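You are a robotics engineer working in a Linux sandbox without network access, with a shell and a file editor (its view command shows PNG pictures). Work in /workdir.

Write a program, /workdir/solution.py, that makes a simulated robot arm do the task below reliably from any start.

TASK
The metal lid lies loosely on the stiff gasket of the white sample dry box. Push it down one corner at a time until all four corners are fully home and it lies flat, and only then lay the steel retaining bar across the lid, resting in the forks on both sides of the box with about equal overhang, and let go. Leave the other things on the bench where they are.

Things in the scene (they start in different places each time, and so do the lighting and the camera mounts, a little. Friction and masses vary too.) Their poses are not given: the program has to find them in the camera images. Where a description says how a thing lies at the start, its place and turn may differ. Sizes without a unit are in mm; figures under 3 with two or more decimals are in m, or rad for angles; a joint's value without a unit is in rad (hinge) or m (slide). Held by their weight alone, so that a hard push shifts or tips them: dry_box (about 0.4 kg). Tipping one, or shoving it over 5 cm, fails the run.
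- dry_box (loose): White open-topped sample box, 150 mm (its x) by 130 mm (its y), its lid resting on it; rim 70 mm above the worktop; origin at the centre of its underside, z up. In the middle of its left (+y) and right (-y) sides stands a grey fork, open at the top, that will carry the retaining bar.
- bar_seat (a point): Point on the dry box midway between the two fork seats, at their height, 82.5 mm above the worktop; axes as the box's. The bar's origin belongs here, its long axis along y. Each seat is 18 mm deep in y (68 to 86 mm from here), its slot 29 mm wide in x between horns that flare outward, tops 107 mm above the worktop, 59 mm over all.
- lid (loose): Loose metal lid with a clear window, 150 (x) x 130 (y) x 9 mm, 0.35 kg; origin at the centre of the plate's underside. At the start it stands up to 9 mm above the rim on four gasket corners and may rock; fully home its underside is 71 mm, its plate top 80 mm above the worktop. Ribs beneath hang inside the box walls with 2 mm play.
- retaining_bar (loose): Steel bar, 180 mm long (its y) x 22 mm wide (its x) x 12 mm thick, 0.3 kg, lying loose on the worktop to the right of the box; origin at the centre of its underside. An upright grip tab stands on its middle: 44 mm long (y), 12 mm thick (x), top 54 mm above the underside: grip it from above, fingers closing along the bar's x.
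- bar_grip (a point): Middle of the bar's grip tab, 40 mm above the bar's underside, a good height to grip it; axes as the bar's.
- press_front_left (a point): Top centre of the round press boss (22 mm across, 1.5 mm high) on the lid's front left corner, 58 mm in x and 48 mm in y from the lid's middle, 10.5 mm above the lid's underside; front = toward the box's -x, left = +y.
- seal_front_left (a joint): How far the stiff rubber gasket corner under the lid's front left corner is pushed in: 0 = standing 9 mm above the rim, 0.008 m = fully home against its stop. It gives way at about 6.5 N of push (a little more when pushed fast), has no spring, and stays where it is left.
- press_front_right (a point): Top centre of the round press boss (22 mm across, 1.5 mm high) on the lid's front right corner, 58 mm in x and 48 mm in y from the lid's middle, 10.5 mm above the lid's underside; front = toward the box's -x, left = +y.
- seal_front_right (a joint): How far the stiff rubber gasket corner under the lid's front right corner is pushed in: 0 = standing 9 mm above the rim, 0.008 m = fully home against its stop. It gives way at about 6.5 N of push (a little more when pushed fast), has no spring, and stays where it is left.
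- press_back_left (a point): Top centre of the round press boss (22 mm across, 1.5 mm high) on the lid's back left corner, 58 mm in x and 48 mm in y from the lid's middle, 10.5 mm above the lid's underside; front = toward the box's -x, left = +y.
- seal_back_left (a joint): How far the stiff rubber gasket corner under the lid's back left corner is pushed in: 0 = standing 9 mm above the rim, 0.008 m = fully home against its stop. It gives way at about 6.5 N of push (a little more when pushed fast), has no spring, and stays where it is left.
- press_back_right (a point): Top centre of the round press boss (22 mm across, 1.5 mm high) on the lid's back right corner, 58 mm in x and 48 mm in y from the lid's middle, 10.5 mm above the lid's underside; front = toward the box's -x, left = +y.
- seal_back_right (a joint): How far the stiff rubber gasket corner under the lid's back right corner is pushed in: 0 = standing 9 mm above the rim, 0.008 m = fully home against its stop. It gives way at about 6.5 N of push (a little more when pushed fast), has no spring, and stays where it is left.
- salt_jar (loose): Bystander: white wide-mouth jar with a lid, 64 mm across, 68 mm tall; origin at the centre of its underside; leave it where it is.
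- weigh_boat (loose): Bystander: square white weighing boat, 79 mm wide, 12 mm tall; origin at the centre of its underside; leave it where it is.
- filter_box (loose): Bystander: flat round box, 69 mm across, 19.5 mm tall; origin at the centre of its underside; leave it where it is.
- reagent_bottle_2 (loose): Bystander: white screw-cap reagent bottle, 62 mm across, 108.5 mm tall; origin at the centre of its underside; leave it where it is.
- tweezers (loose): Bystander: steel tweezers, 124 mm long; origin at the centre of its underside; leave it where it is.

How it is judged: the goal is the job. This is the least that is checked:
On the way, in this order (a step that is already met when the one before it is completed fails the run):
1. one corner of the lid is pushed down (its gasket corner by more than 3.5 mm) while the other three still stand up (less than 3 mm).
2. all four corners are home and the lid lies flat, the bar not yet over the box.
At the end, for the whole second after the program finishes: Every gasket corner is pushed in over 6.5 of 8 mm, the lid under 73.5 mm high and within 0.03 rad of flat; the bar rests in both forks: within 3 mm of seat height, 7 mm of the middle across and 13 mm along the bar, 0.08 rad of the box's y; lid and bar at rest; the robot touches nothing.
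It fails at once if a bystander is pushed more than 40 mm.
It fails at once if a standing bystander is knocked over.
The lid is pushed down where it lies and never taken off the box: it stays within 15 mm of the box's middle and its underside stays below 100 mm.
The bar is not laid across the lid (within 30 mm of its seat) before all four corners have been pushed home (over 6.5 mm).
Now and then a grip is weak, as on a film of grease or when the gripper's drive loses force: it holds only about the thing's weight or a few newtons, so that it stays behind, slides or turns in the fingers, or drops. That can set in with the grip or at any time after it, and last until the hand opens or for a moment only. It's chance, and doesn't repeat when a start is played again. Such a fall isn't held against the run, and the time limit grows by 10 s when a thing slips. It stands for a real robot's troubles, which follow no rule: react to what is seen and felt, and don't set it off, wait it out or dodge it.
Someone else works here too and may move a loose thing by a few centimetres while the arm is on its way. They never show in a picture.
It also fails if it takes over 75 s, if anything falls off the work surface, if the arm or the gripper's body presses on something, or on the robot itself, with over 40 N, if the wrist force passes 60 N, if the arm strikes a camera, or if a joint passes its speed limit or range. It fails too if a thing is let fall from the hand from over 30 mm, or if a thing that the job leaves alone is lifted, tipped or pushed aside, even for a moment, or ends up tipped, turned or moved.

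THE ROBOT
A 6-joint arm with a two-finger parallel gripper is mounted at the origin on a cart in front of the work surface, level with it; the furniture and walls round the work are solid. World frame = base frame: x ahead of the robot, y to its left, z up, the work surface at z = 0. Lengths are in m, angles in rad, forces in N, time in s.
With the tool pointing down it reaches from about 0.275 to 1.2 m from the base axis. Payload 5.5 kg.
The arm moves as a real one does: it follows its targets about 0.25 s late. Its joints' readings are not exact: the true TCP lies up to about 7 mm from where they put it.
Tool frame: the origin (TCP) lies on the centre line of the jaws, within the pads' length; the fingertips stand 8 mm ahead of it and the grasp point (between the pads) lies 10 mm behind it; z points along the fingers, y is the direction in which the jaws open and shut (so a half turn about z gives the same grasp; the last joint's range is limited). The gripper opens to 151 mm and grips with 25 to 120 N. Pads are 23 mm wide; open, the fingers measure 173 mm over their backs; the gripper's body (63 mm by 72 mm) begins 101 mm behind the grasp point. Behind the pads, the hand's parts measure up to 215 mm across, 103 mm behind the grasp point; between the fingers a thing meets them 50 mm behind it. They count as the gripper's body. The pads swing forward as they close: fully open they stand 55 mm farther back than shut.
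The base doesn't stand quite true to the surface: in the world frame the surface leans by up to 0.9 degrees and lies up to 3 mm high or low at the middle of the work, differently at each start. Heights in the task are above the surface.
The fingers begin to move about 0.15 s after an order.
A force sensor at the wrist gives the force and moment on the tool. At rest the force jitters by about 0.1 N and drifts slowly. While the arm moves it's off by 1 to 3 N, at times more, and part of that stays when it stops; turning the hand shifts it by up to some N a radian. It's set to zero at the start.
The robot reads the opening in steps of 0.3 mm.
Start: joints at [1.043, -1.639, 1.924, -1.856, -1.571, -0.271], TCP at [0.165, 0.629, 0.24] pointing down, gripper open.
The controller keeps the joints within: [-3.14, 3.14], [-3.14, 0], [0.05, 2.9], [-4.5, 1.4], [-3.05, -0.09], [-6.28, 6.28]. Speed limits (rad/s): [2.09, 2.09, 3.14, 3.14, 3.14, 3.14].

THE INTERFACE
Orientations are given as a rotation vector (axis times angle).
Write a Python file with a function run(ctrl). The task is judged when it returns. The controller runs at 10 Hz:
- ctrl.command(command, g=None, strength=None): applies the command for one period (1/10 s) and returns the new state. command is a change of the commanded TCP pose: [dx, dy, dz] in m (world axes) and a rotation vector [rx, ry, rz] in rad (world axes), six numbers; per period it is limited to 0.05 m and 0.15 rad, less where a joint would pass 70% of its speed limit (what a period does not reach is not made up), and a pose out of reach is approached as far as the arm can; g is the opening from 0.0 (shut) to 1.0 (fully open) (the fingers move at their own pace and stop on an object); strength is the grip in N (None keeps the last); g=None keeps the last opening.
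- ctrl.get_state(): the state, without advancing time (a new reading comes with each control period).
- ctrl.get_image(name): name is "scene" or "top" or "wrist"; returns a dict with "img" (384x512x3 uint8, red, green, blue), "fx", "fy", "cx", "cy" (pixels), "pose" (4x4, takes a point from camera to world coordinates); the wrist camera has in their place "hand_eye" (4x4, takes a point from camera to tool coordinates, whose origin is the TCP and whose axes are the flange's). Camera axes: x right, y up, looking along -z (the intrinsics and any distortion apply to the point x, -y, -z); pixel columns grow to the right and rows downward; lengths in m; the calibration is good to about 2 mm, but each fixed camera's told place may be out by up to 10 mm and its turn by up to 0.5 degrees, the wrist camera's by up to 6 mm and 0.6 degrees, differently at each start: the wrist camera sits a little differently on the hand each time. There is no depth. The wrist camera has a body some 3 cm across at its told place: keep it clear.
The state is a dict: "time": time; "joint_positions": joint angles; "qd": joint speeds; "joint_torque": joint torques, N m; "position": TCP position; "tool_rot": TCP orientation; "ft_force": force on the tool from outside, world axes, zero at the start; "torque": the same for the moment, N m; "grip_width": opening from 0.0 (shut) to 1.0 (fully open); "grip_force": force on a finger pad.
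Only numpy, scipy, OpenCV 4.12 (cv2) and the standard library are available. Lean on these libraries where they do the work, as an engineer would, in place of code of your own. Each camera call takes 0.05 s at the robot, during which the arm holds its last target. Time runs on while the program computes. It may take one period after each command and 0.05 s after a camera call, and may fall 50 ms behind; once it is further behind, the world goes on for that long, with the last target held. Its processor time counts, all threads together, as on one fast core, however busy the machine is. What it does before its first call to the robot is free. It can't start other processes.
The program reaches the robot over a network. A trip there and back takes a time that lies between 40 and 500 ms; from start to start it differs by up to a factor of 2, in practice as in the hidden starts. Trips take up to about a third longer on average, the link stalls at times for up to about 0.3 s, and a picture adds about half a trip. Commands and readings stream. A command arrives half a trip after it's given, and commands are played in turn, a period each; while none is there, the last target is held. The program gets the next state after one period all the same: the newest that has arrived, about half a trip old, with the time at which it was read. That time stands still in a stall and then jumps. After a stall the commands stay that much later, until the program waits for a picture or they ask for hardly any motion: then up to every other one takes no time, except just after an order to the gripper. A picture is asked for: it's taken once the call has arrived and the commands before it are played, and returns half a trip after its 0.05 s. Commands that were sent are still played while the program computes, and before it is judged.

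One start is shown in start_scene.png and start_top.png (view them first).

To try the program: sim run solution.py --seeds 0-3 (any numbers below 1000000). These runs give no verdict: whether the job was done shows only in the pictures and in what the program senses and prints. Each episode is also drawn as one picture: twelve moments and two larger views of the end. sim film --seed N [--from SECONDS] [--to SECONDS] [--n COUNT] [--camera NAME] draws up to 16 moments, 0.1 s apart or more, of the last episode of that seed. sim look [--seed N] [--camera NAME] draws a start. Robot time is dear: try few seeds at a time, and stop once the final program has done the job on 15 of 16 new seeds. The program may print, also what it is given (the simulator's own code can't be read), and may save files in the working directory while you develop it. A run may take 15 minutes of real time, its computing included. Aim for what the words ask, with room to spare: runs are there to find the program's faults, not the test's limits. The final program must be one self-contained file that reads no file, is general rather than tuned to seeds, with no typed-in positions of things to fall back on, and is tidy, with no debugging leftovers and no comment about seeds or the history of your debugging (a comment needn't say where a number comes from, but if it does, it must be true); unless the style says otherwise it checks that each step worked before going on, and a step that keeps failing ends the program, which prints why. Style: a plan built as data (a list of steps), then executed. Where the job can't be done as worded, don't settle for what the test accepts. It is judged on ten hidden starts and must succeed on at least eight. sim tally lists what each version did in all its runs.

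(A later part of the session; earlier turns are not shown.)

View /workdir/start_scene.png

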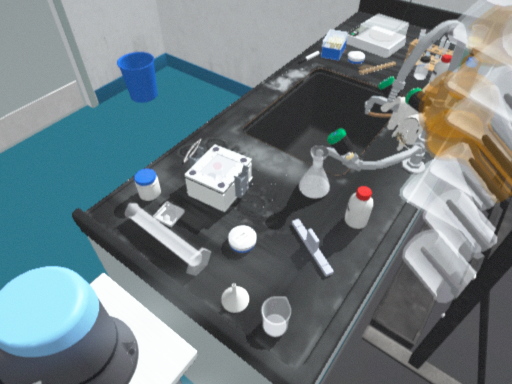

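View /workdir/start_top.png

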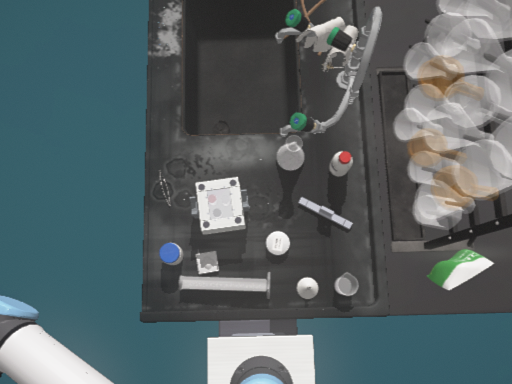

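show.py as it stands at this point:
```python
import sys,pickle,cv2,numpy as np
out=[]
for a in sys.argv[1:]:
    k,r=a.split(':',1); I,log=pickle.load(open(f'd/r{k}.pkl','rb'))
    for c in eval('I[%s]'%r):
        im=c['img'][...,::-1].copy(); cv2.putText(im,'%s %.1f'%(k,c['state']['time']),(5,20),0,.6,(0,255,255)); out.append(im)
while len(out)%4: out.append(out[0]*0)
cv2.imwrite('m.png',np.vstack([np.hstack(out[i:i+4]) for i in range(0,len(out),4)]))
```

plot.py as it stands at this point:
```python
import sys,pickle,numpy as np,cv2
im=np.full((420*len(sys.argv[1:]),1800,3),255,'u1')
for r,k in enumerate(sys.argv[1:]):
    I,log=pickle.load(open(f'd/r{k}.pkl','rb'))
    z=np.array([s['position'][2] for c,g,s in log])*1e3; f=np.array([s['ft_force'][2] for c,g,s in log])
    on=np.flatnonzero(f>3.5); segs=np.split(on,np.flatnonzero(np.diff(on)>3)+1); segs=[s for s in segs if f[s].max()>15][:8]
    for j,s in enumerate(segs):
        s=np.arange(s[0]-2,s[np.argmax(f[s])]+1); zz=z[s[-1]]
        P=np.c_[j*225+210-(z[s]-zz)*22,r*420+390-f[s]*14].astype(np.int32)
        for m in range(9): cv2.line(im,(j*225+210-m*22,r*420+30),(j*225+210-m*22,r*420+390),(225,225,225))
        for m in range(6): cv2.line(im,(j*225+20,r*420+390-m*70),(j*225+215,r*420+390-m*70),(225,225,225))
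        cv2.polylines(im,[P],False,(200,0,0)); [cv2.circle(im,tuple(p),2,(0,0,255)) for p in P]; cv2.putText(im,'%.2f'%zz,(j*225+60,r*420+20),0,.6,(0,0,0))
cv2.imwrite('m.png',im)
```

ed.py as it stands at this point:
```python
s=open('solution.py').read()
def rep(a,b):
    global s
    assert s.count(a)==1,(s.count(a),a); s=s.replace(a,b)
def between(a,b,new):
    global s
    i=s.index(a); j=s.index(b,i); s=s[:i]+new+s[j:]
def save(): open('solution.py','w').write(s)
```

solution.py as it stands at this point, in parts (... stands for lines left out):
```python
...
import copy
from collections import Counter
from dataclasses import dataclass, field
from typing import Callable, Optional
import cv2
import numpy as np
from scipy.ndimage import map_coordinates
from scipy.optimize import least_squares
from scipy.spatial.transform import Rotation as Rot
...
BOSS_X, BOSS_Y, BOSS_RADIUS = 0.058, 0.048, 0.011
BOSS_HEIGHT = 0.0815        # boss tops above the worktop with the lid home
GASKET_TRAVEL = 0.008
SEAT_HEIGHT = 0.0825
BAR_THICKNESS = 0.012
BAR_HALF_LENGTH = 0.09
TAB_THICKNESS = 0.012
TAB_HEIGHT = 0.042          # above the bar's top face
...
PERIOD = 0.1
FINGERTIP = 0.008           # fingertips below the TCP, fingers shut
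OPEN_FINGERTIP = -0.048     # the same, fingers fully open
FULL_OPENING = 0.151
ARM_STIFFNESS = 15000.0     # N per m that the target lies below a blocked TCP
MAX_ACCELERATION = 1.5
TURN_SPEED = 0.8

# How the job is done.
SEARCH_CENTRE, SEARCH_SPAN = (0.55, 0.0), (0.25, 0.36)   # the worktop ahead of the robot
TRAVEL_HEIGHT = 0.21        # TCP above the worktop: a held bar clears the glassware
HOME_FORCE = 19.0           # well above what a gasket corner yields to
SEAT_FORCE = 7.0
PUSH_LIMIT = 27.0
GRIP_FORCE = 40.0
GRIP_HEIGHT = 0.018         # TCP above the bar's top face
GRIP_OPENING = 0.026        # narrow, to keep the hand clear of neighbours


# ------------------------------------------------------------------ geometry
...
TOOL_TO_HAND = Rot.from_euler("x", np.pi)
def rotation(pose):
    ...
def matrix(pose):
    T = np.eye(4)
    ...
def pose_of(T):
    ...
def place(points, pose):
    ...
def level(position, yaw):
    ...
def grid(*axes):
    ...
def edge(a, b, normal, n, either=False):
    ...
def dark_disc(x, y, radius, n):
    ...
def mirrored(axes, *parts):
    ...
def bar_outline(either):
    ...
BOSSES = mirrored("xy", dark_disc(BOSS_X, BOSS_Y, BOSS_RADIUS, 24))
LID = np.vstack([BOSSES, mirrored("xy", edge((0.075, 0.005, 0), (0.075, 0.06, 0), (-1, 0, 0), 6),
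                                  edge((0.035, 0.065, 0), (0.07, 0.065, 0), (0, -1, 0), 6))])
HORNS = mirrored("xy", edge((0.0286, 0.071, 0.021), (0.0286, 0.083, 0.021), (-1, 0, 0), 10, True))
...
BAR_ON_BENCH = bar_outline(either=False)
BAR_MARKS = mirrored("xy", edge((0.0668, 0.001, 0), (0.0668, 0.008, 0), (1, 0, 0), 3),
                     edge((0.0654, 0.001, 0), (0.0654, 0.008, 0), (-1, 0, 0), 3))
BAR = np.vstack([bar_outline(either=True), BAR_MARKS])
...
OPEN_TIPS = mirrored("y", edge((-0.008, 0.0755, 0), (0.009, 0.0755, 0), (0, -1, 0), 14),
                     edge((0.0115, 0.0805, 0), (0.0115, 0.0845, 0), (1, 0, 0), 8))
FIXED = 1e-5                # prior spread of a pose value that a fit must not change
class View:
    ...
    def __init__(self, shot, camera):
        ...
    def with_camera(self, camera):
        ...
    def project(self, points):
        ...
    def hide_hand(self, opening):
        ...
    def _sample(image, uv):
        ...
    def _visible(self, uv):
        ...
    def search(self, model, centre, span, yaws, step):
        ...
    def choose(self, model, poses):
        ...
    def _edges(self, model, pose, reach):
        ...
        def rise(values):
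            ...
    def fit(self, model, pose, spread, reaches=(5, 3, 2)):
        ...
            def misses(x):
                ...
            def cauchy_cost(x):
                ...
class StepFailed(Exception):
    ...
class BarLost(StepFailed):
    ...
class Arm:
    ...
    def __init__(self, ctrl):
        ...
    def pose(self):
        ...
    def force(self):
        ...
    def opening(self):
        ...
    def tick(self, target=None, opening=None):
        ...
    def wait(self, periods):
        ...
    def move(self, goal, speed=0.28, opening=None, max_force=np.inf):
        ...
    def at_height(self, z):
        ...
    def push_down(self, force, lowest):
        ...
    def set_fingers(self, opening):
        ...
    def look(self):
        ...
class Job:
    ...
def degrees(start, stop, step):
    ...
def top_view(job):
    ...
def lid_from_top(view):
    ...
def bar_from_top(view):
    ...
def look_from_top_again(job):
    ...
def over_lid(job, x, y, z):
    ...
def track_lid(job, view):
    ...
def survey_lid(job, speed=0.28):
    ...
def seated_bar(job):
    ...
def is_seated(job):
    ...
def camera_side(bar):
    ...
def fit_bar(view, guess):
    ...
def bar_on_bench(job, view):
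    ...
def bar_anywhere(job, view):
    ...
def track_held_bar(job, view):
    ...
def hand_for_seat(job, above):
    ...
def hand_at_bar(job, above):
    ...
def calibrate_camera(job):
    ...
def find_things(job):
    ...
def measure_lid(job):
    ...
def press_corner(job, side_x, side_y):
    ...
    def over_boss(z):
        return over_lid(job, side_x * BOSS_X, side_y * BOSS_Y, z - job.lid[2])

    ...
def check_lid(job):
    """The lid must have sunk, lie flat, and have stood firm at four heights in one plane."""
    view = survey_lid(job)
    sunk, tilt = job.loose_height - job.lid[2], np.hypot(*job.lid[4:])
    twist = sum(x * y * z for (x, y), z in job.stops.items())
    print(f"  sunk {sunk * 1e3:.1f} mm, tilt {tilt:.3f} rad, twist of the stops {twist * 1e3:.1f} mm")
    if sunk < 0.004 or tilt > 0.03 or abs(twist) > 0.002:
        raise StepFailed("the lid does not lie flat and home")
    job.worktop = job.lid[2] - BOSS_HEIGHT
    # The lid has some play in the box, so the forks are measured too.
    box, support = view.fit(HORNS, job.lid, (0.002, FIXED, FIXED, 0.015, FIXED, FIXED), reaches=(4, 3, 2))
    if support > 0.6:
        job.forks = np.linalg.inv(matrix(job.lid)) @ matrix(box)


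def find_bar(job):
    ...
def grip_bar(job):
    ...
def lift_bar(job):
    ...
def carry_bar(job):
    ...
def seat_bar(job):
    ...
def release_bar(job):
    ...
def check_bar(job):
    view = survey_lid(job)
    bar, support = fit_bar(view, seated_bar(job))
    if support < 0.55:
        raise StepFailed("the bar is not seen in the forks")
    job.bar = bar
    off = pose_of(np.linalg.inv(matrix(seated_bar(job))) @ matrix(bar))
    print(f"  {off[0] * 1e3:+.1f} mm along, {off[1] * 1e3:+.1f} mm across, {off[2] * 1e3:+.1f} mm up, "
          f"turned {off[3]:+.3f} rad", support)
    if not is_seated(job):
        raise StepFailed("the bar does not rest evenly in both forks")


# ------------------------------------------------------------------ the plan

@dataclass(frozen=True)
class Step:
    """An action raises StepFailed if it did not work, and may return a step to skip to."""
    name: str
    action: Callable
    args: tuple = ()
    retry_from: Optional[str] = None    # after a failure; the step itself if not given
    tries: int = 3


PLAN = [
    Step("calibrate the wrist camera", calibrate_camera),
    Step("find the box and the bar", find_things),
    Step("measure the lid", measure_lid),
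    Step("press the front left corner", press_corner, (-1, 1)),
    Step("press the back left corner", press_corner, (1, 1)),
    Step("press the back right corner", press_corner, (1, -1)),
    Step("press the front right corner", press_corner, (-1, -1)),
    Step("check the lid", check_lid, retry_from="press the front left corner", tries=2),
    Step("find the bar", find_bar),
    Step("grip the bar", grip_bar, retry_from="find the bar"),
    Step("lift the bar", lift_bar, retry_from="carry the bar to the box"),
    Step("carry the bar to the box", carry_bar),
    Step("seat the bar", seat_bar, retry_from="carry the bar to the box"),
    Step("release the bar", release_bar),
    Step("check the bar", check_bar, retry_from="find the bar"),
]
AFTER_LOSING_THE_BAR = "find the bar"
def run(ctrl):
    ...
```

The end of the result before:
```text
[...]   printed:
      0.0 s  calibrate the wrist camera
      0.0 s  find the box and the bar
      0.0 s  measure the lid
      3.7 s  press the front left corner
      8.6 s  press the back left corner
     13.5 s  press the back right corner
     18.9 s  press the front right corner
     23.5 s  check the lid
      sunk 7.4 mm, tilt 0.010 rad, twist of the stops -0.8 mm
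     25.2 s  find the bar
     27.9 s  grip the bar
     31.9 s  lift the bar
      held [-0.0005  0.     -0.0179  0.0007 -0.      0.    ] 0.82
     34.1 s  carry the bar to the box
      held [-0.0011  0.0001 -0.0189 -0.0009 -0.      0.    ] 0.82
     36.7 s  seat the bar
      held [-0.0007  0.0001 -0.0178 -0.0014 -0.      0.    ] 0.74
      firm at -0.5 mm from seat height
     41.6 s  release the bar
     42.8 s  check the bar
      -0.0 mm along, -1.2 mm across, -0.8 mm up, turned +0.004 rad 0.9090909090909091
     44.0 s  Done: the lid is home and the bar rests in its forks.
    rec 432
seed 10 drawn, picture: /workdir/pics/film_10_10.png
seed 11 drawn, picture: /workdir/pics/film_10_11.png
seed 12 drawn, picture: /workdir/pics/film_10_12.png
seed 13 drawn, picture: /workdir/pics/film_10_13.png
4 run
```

```bash
cd /workdir; python3 show.py 888:-6: 310:-6: 201:-7:-5 201:-1: 432:-1: ; cp m.png m2.png; python3 plot.py 888 310 201
```

View /workdir/m2.png

View /workdir/pics/film_10_12.png

View /workdir/m.png

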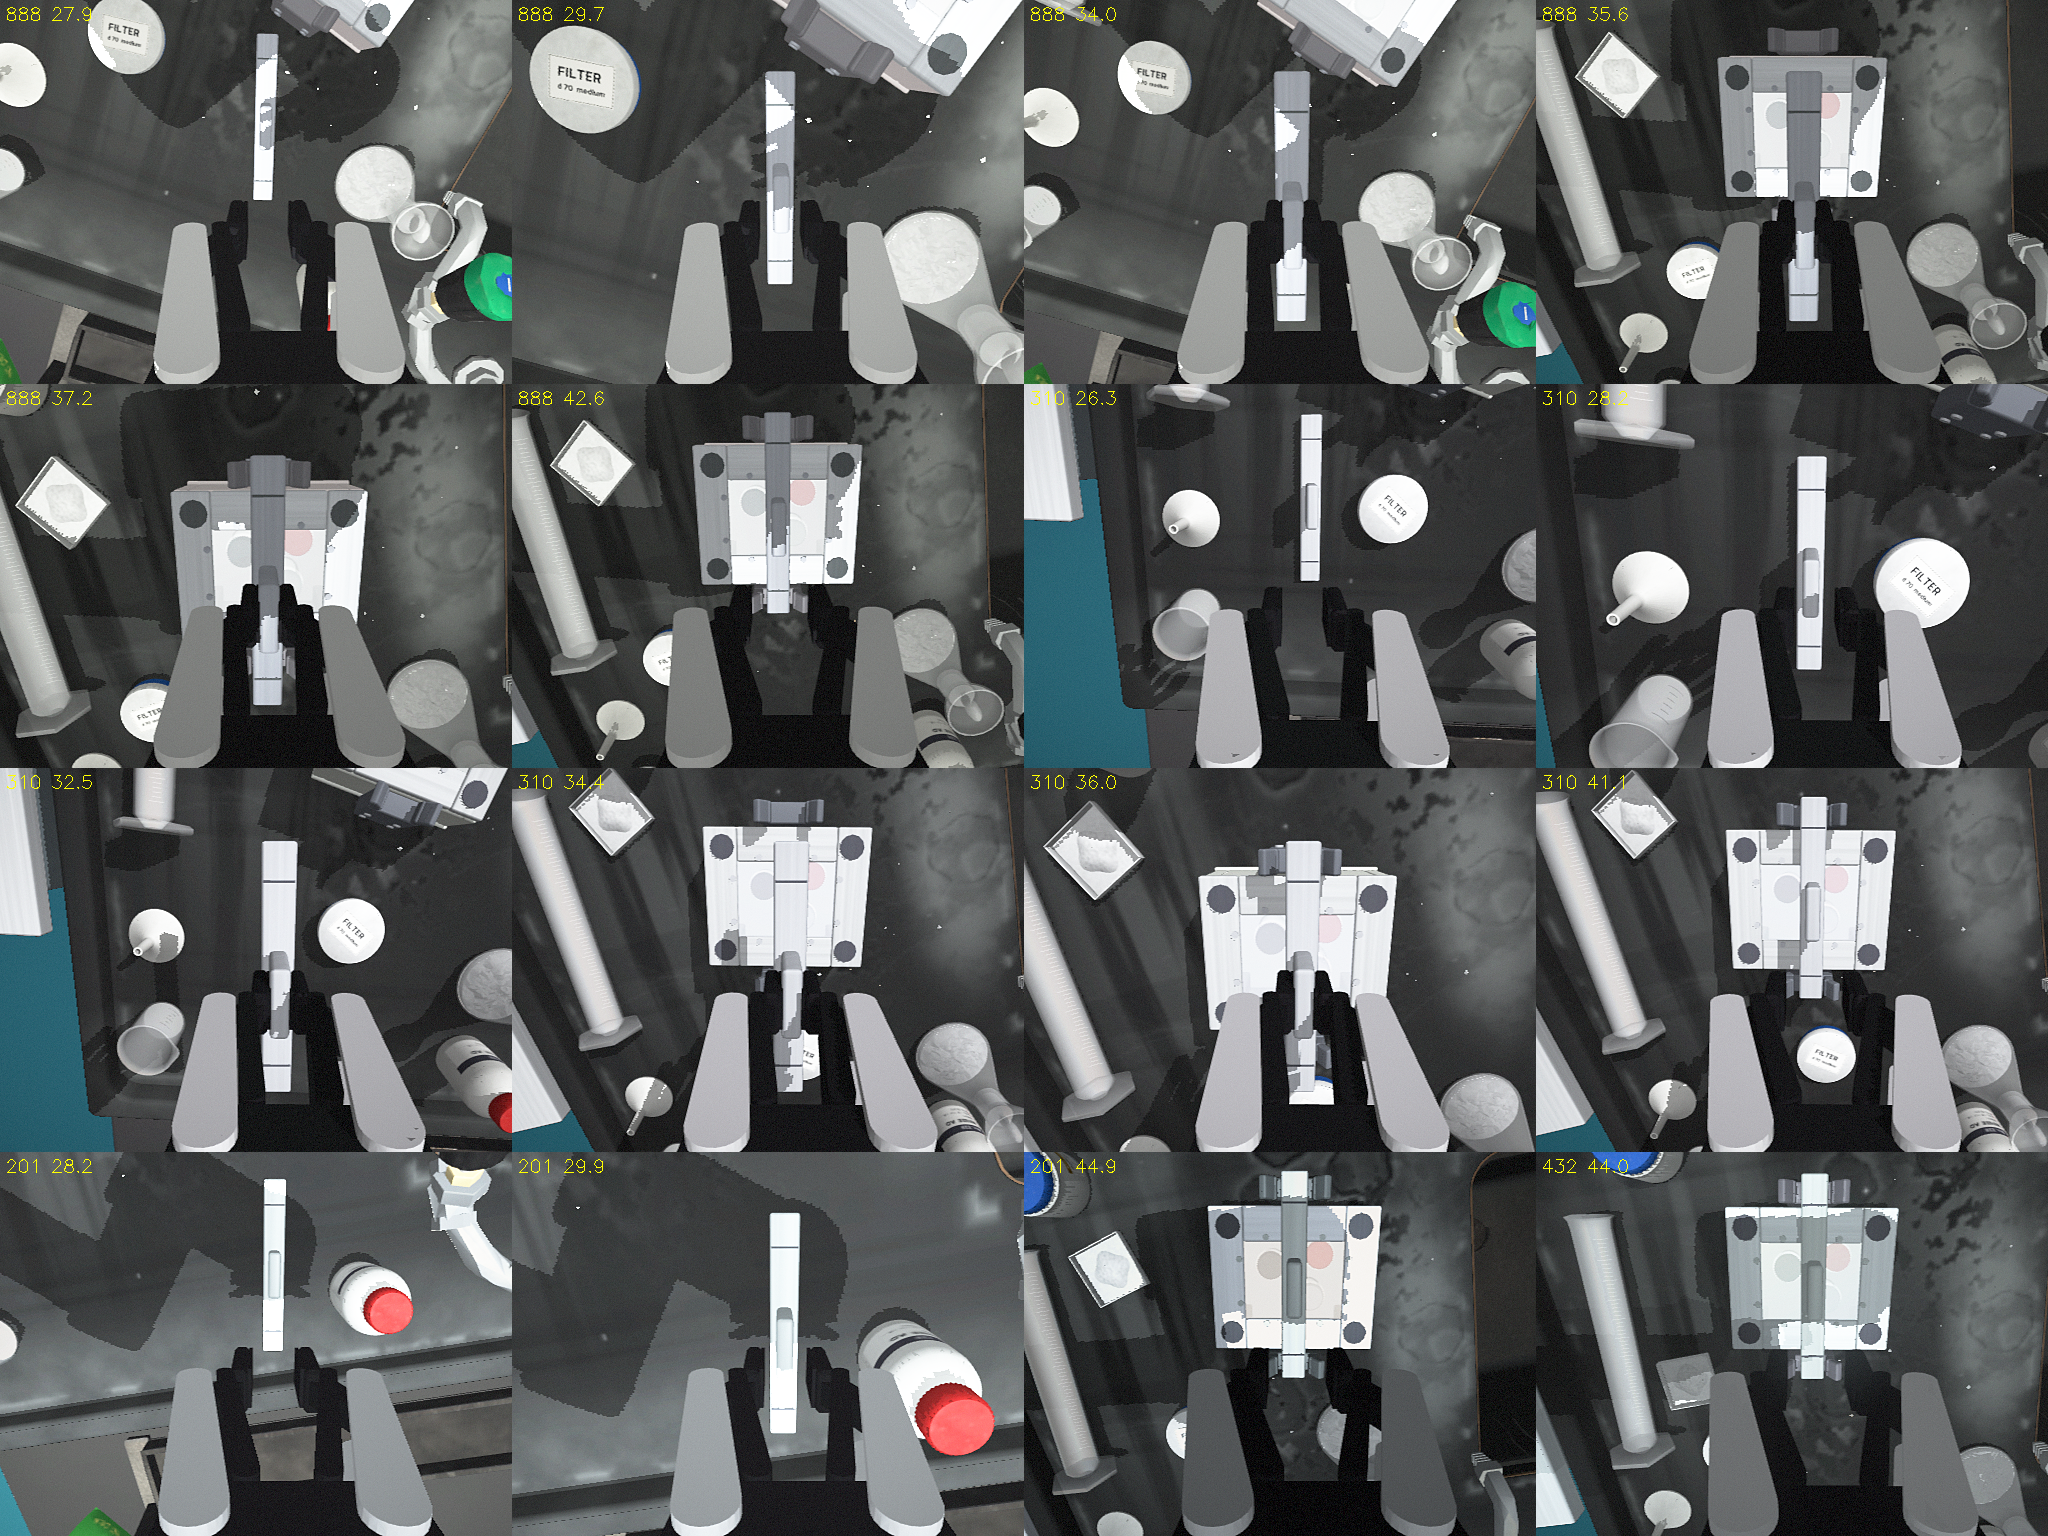

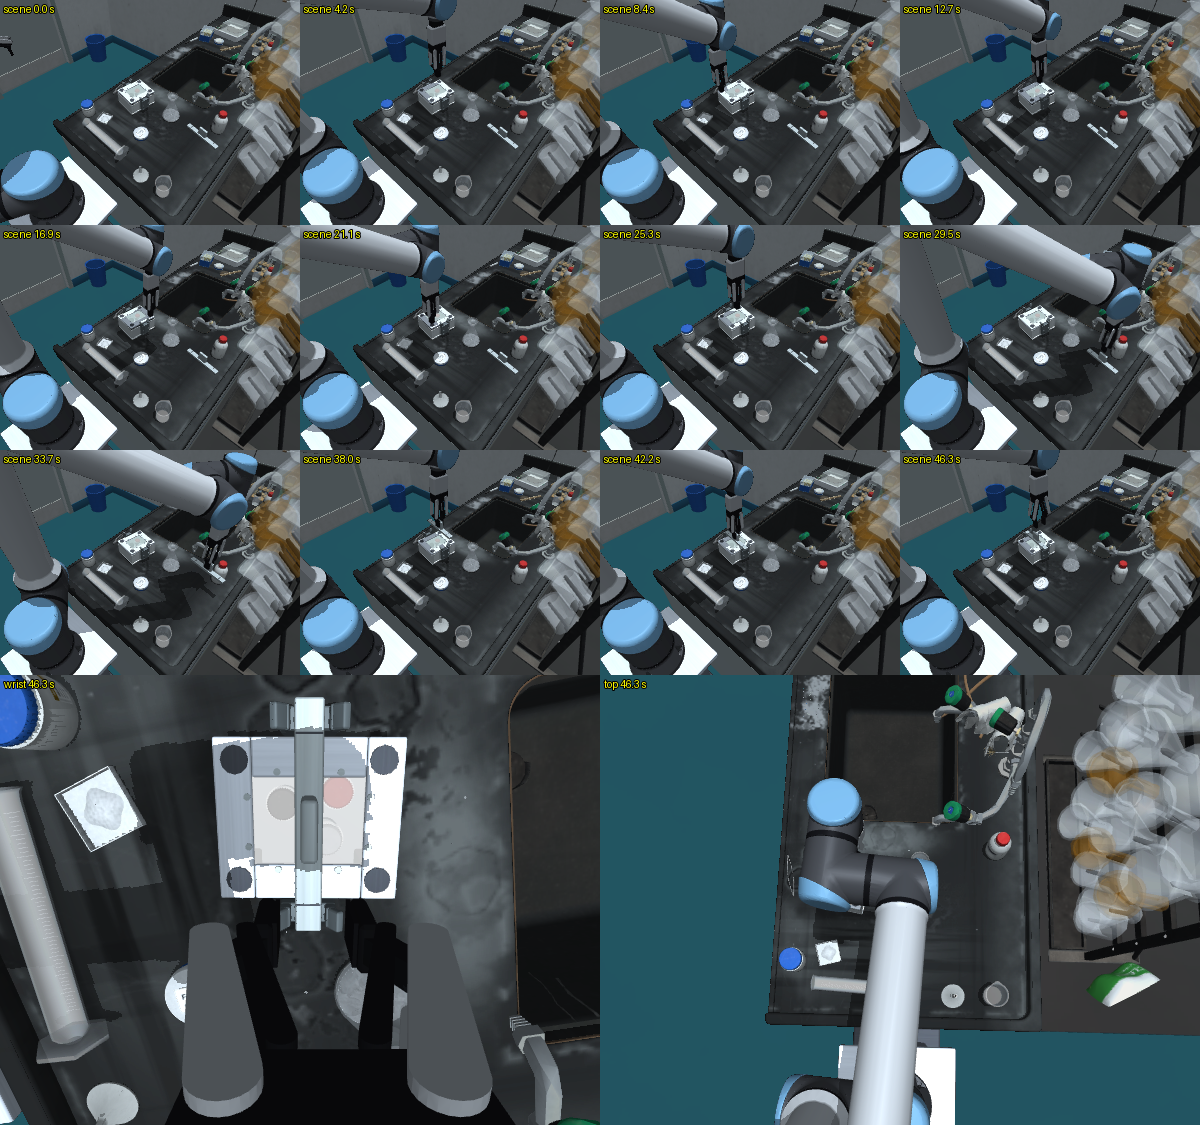

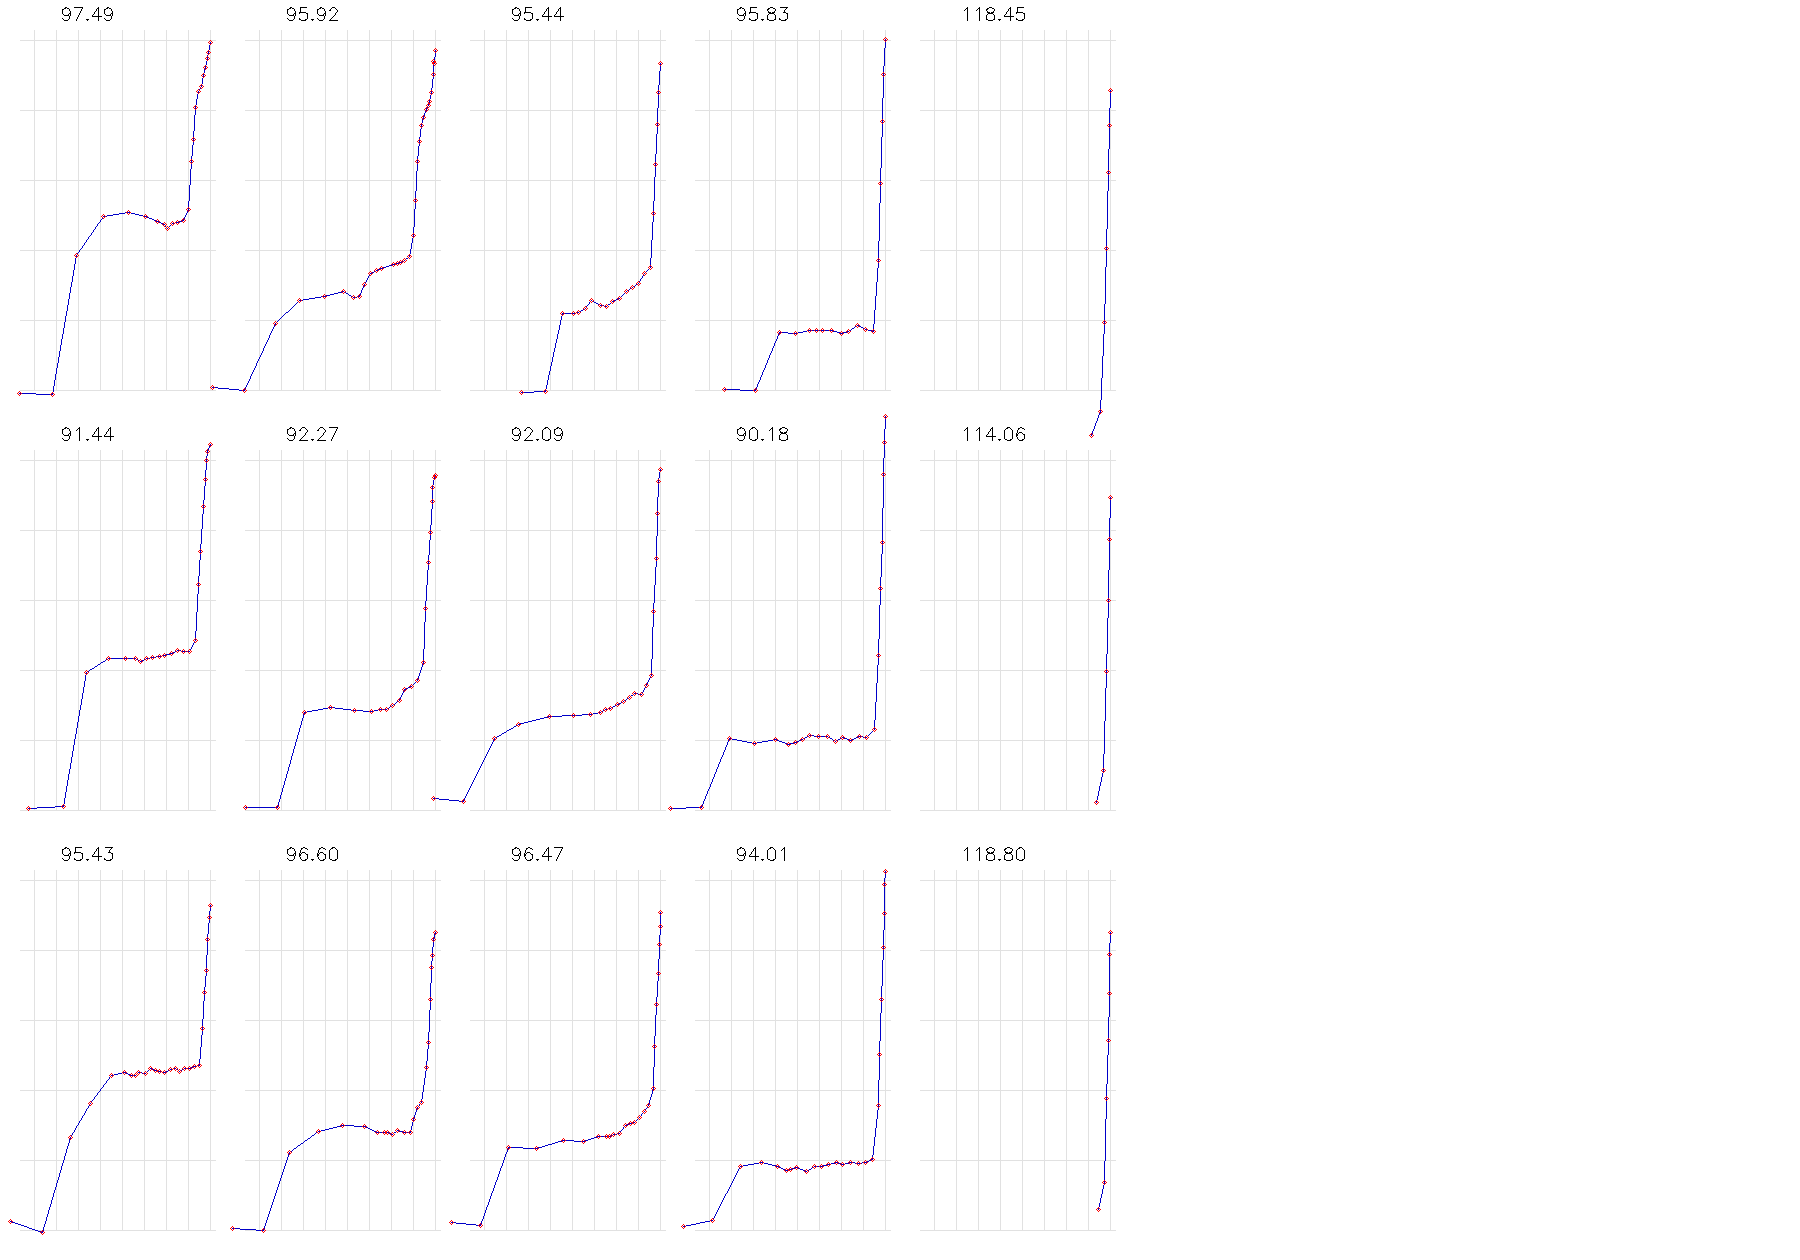

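```bash
cd /workdir; cat > e2.py <<'E'
from ed import *
rep("SEAT_FORCE = 7.0\n","PRESS_OUTWARD = 0.004       # off the boss's centre, so that the next corners take little load\nSEAT_FORCE = 7.0\n")
rep("        return over_lid(job, side_x * BOSS_X, side_y * BOSS_Y, z - job.lid[2])","        return over_lid(job, side_x * (BOSS_X + PRESS_OUTWARD), side_y * (BOSS_Y + PRESS_OUTWARD), z - job.lid[2])")
rep("    if sunk < 0.004 or tilt > 0.03 or abs(twist) > 0.002:","    # The tilt includes the worktop's lean; bosses pushed on a tilted lid read a little high.\n    if sunk < 0.004 or tilt > 0.04 or not -0.002 < twist < 0.0006:")
save()
E
python3 e2.py
cat > fault.py <<'E'

_tick=Arm.tick; _F={'n':None,'done':False}
def _ft(s,target=None,opening=None):
    if s.holding and not _F['done']:
        _F['n']=(_F['n'] or 0)+1
        if WHEN(s,_F) and 'k' not in _F: _F['k']=0; print('  ** forced drop at',s.pose.round(3))
    if 'k' in _F and not _F['done']:
        _F['k']+=1
        if _F['k']==1: opening=0.016
        if _F['k']==4: opening=0.0; _F['done']=True
    return _tick(s,target,opening)
Arm.tick=_ft
_cl=check_lid
def _c(job): _F['job']=job; return _cl(job)
def _touch(job):
    a=job.arm; a.set_fingers(0); b=seated_bar(job); z=b[2]+TAB_HEIGHT+FINGERTIP
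    a.move(level(np.r_[b[:2],z+.02],b[3])); a.look(); a.move(a.at_height(z+.002),speed=.04); a.push_down(HOME_FORCE,z-.006); t=a.pose[2]; a.move(a.at_height(z+.02)); r=[]
    for sx,sy in((1,1),(-1,-1)):
        p=over_lid(job,sx*.058,sy*.048,FINGERTIP); a.move(np.r_[p[:2],z+.02,p[3:]]); a.move(p+[0,0,.015,0,0,0]); a.look(); a.move(p+[0,0,.003,0,0,0],speed=.04); a.push_down(HOME_FORCE,p[2]-.006); r.append(a.pose[2]); a.move(a.at_height(z+.02))
    print('  ** tab top above bosses',(t-np.mean(r))*1e3,'mm; boss touch-vision',(np.mean(r)-p[2])*1e3)
PLAN[7]=Step("check the lid",_c,retry_from="press the front left corner",tries=2)
def _d(s,F): return np.linalg.norm(s.pose[:2]-F['job'].lid[:2])
E
mk(){ (cat solution.py fault.py; echo "$2"; cat rec.py) > $1; }
mk fa.py 'WHEN=lambda s,F: False
PLAN.append(Step("touch",_touch))'
mk fb.py 'WHEN=lambda s,F: F["n"]>14'
mk fc.py 'WHEN=lambda s,F: _d(s,F)<.15'
mk fd.py 'WHEN=lambda s,F: _d(s,F)<.05'
sim run fa.py --seeds 14 & sim run fb.py --seeds 15 > b.log & sim run fc.py --seeds 16 > c.log & sim run fd.py --seeds 17 > d.log; wait; cat b.log c.log d.log | grep -v press
```

```text
seed 14: ran (57.07 s, 0.42 s of it while the program computed)
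  peaks (forces smoothed over 0.04 s; joint_speed as a share of its limit): {'wrist_N': 27.02, 'joint_speed': 0.47}
  printed:
      0.0 s  calibrate the wrist camera
      0.0 s  find the box and the bar
      0.0 s  measure the lid
      4.0 s  press the front left corner
      9.0 s  press the back left corner
     13.7 s  press the back right corner
     18.4 s  press the front right corner
     23.3 s  check the lid
      sunk 6.2 mm, tilt 0.013 rad, twist of the stops -1.0 mm
     24.6 s  find the bar
     27.2 s  grip the bar
     31.1 s  lift the bar
      held [-0.0003  0.0003 -0.0176 -0.0047 -0.      0.    ] 0.84
     33.2 s  carry the bar to the box
      held [-0.0001  0.0005 -0.0173 -0.0079 -0.      0.    ] 0.89
     35.8 s  seat the bar
      held [-0.0002  0.0003 -0.0174 -0.0063 -0.      0.    ] 0.84
      firm at +1.0 mm from seat height
     40.2 s  release the bar
     41.3 s  check the bar
      -0.1 mm along, -0.4 mm across, +0.8 mm up, turned +0.001 rad 0.9090909090909091
     42.4 s  touch
      ** tab top above bosses 55.390540412078224 mm; boss touch-vision -0.7968286752382536
     55.7 s  Done: the lid is home and the bar rests in its forks.
    rec 793
seed 14 drawn, picture: /workdir/pics/film_13_14.png
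1 run
seed 15: stopped at 75.00 s: out of time (75.0 s, 5.4 s of it while the program computed)
  peaks (forces smoothed over 0.04 s; joint_speed as a share of its limit): {'wrist_N': 31.42, 'joint_speed': 0.62}
  printed:
      0.0 s  calibrate the wrist camera
      0.0 s  find the box and the bar
      0.0 s  measure the lid
     24.6 s  check the lid
      sunk 7.7 mm, tilt 0.005 rad, twist of the stops -0.9 mm
     26.4 s  find the bar
     29.5 s  grip the bar
     33.3 s  lift the bar
      ** forced drop at [ 0.469 -0.09   0.12   2.994 -0.001 -0.   ]
      failed: the wrist camera does not show how the bar sits in the fingers
     35.6 s  carry the bar to the box
      failed: the bar slipped out of the fingers
     35.8 s  find the bar
      failed: the wrist camera does not show the bar standing upright
     66.4 s  find the bar
    rec 791
seed 15 drawn, picture: /workdir/pics/film_14_15.png
1 run
seed 16: ran (74.96 s, 3.65 s of it while the program computed)
  peaks (forces smoothed over 0.04 s; joint_speed as a share of its limit): {'wrist_N': 28.89, 'joint_speed': 0.46}; upsets: ['retaining_bar was moved 20 mm at 3.8 s']
  printed:
      0.0 s  calibrate the wrist camera
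      0.0 s  find the box and the bar
      0.0 s  measure the lid
     23.8 s  check the lid
      sunk 5.7 mm, tilt 0.012 rad, twist of the stops -0.9 mm
     25.1 s  find the bar
     27.0 s  grip the bar
     31.0 s  lift the bar
      failed: the bar slipped out of the fingers
     32.0 s  find the bar
     33.8 s  grip the bar
     38.3 s  lift the bar
      held [ 0.0002 -0.     -0.0185  0.001   0.     -0.    ] 0.9
     40.5 s  carry the bar to the box
      ** forced drop at [ 0.532 -0.17   0.218  1.222 -0.     0.001]
      failed: the bar slipped out of the fingers
     42.0 s  find the bar
     45.9 s  grip the bar
      failed: the fingers closed to 26 mm, not on the tab
     50.7 s  find the bar
     52.7 s  grip the bar
      failed: the fingers closed to 26 mm, not on the tab
     57.2 s  find the bar
     59.2 s  grip the bar
     63.7 s  lift the bar
      held [-0.      0.     -0.018   0.0015  0.      0.    ] 0.9
     65.4 s  carry the bar to the box
      held [-0.0002 -0.     -0.0181  0.0042  0.      0.    ] 0.85
     66.5 s  seat the bar
      held [-0.0007 -0.0002 -0.0235  0.0005  0.0569  0.    ] 0.88
      firm at +0.6 mm from seat height
     71.1 s  release the bar
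     72.3 s  check the bar
      +0.1 mm along, -1.1 mm across, +0.7 mm up, turned +0.003 rad 0.7954545454545454
     73.5 s  Done: the lid is home and the bar rests in its forks.
    rec 844
seed 16 drawn, picture: /workdir/pics/film_11_16.png
1 run
seed 17: ran (59.73 s, 2.41 s of it while the program computed)
  peaks (forces smoothed over 0.04 s; joint_speed as a share of its limit): {'wrist_N': 26.23, 'joint_speed': 0.46}
  printed:
      0.0 s  calibrate the wrist camera
      0.0 s  find the box and the bar
      0.0 s  measure the lid
     24.4 s  check the lid
      sunk 6.6 mm, tilt 0.017 rad, twist of the stops -1.0 mm
     25.7 s  find the bar
     29.8 s  grip the bar
     34.0 s  lift the bar
      held [-0.     -0.     -0.0175  0.0003  0.      0.    ] 0.9
     36.2 s  carry the bar to the box
      ** forced drop at [ 0.549  0.082  0.218  1.606 -0.     0.001]
      held [ 0.0037  0.0005 -0.0062 -0.0326 -0.      0.    ] 0.5
     39.9 s  seat the bar
      failed: the bar slipped out of the fingers
     40.2 s  find the bar
     43.5 s  grip the bar
     48.3 s  lift the bar
      held [ 0.0002  0.     -0.0177  0.0008 -0.      0.    ] 0.84
     50.2 s  carry the bar to the box
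      held [ 0.0002  0.     -0.0176  0.0011 -0.      0.    ] 0.9
     51.0 s  seat the bar
      held [-0.      0.0001 -0.0181  0.0019 -0.      0.    ] 0.75
      firm at +0.6 mm from seat height
     55.9 s  release the bar
     57.2 s  check the bar
      +0.5 mm along, -1.4 mm across, -0.3 mm up, turned +0.000 rad 0.8295454545454546
     58.3 s  Done: the lid is home and the bar rests in its forks.
    rec 118
seed 17 drawn, picture: /workdir/pics/film_12_17.png
1 run
```

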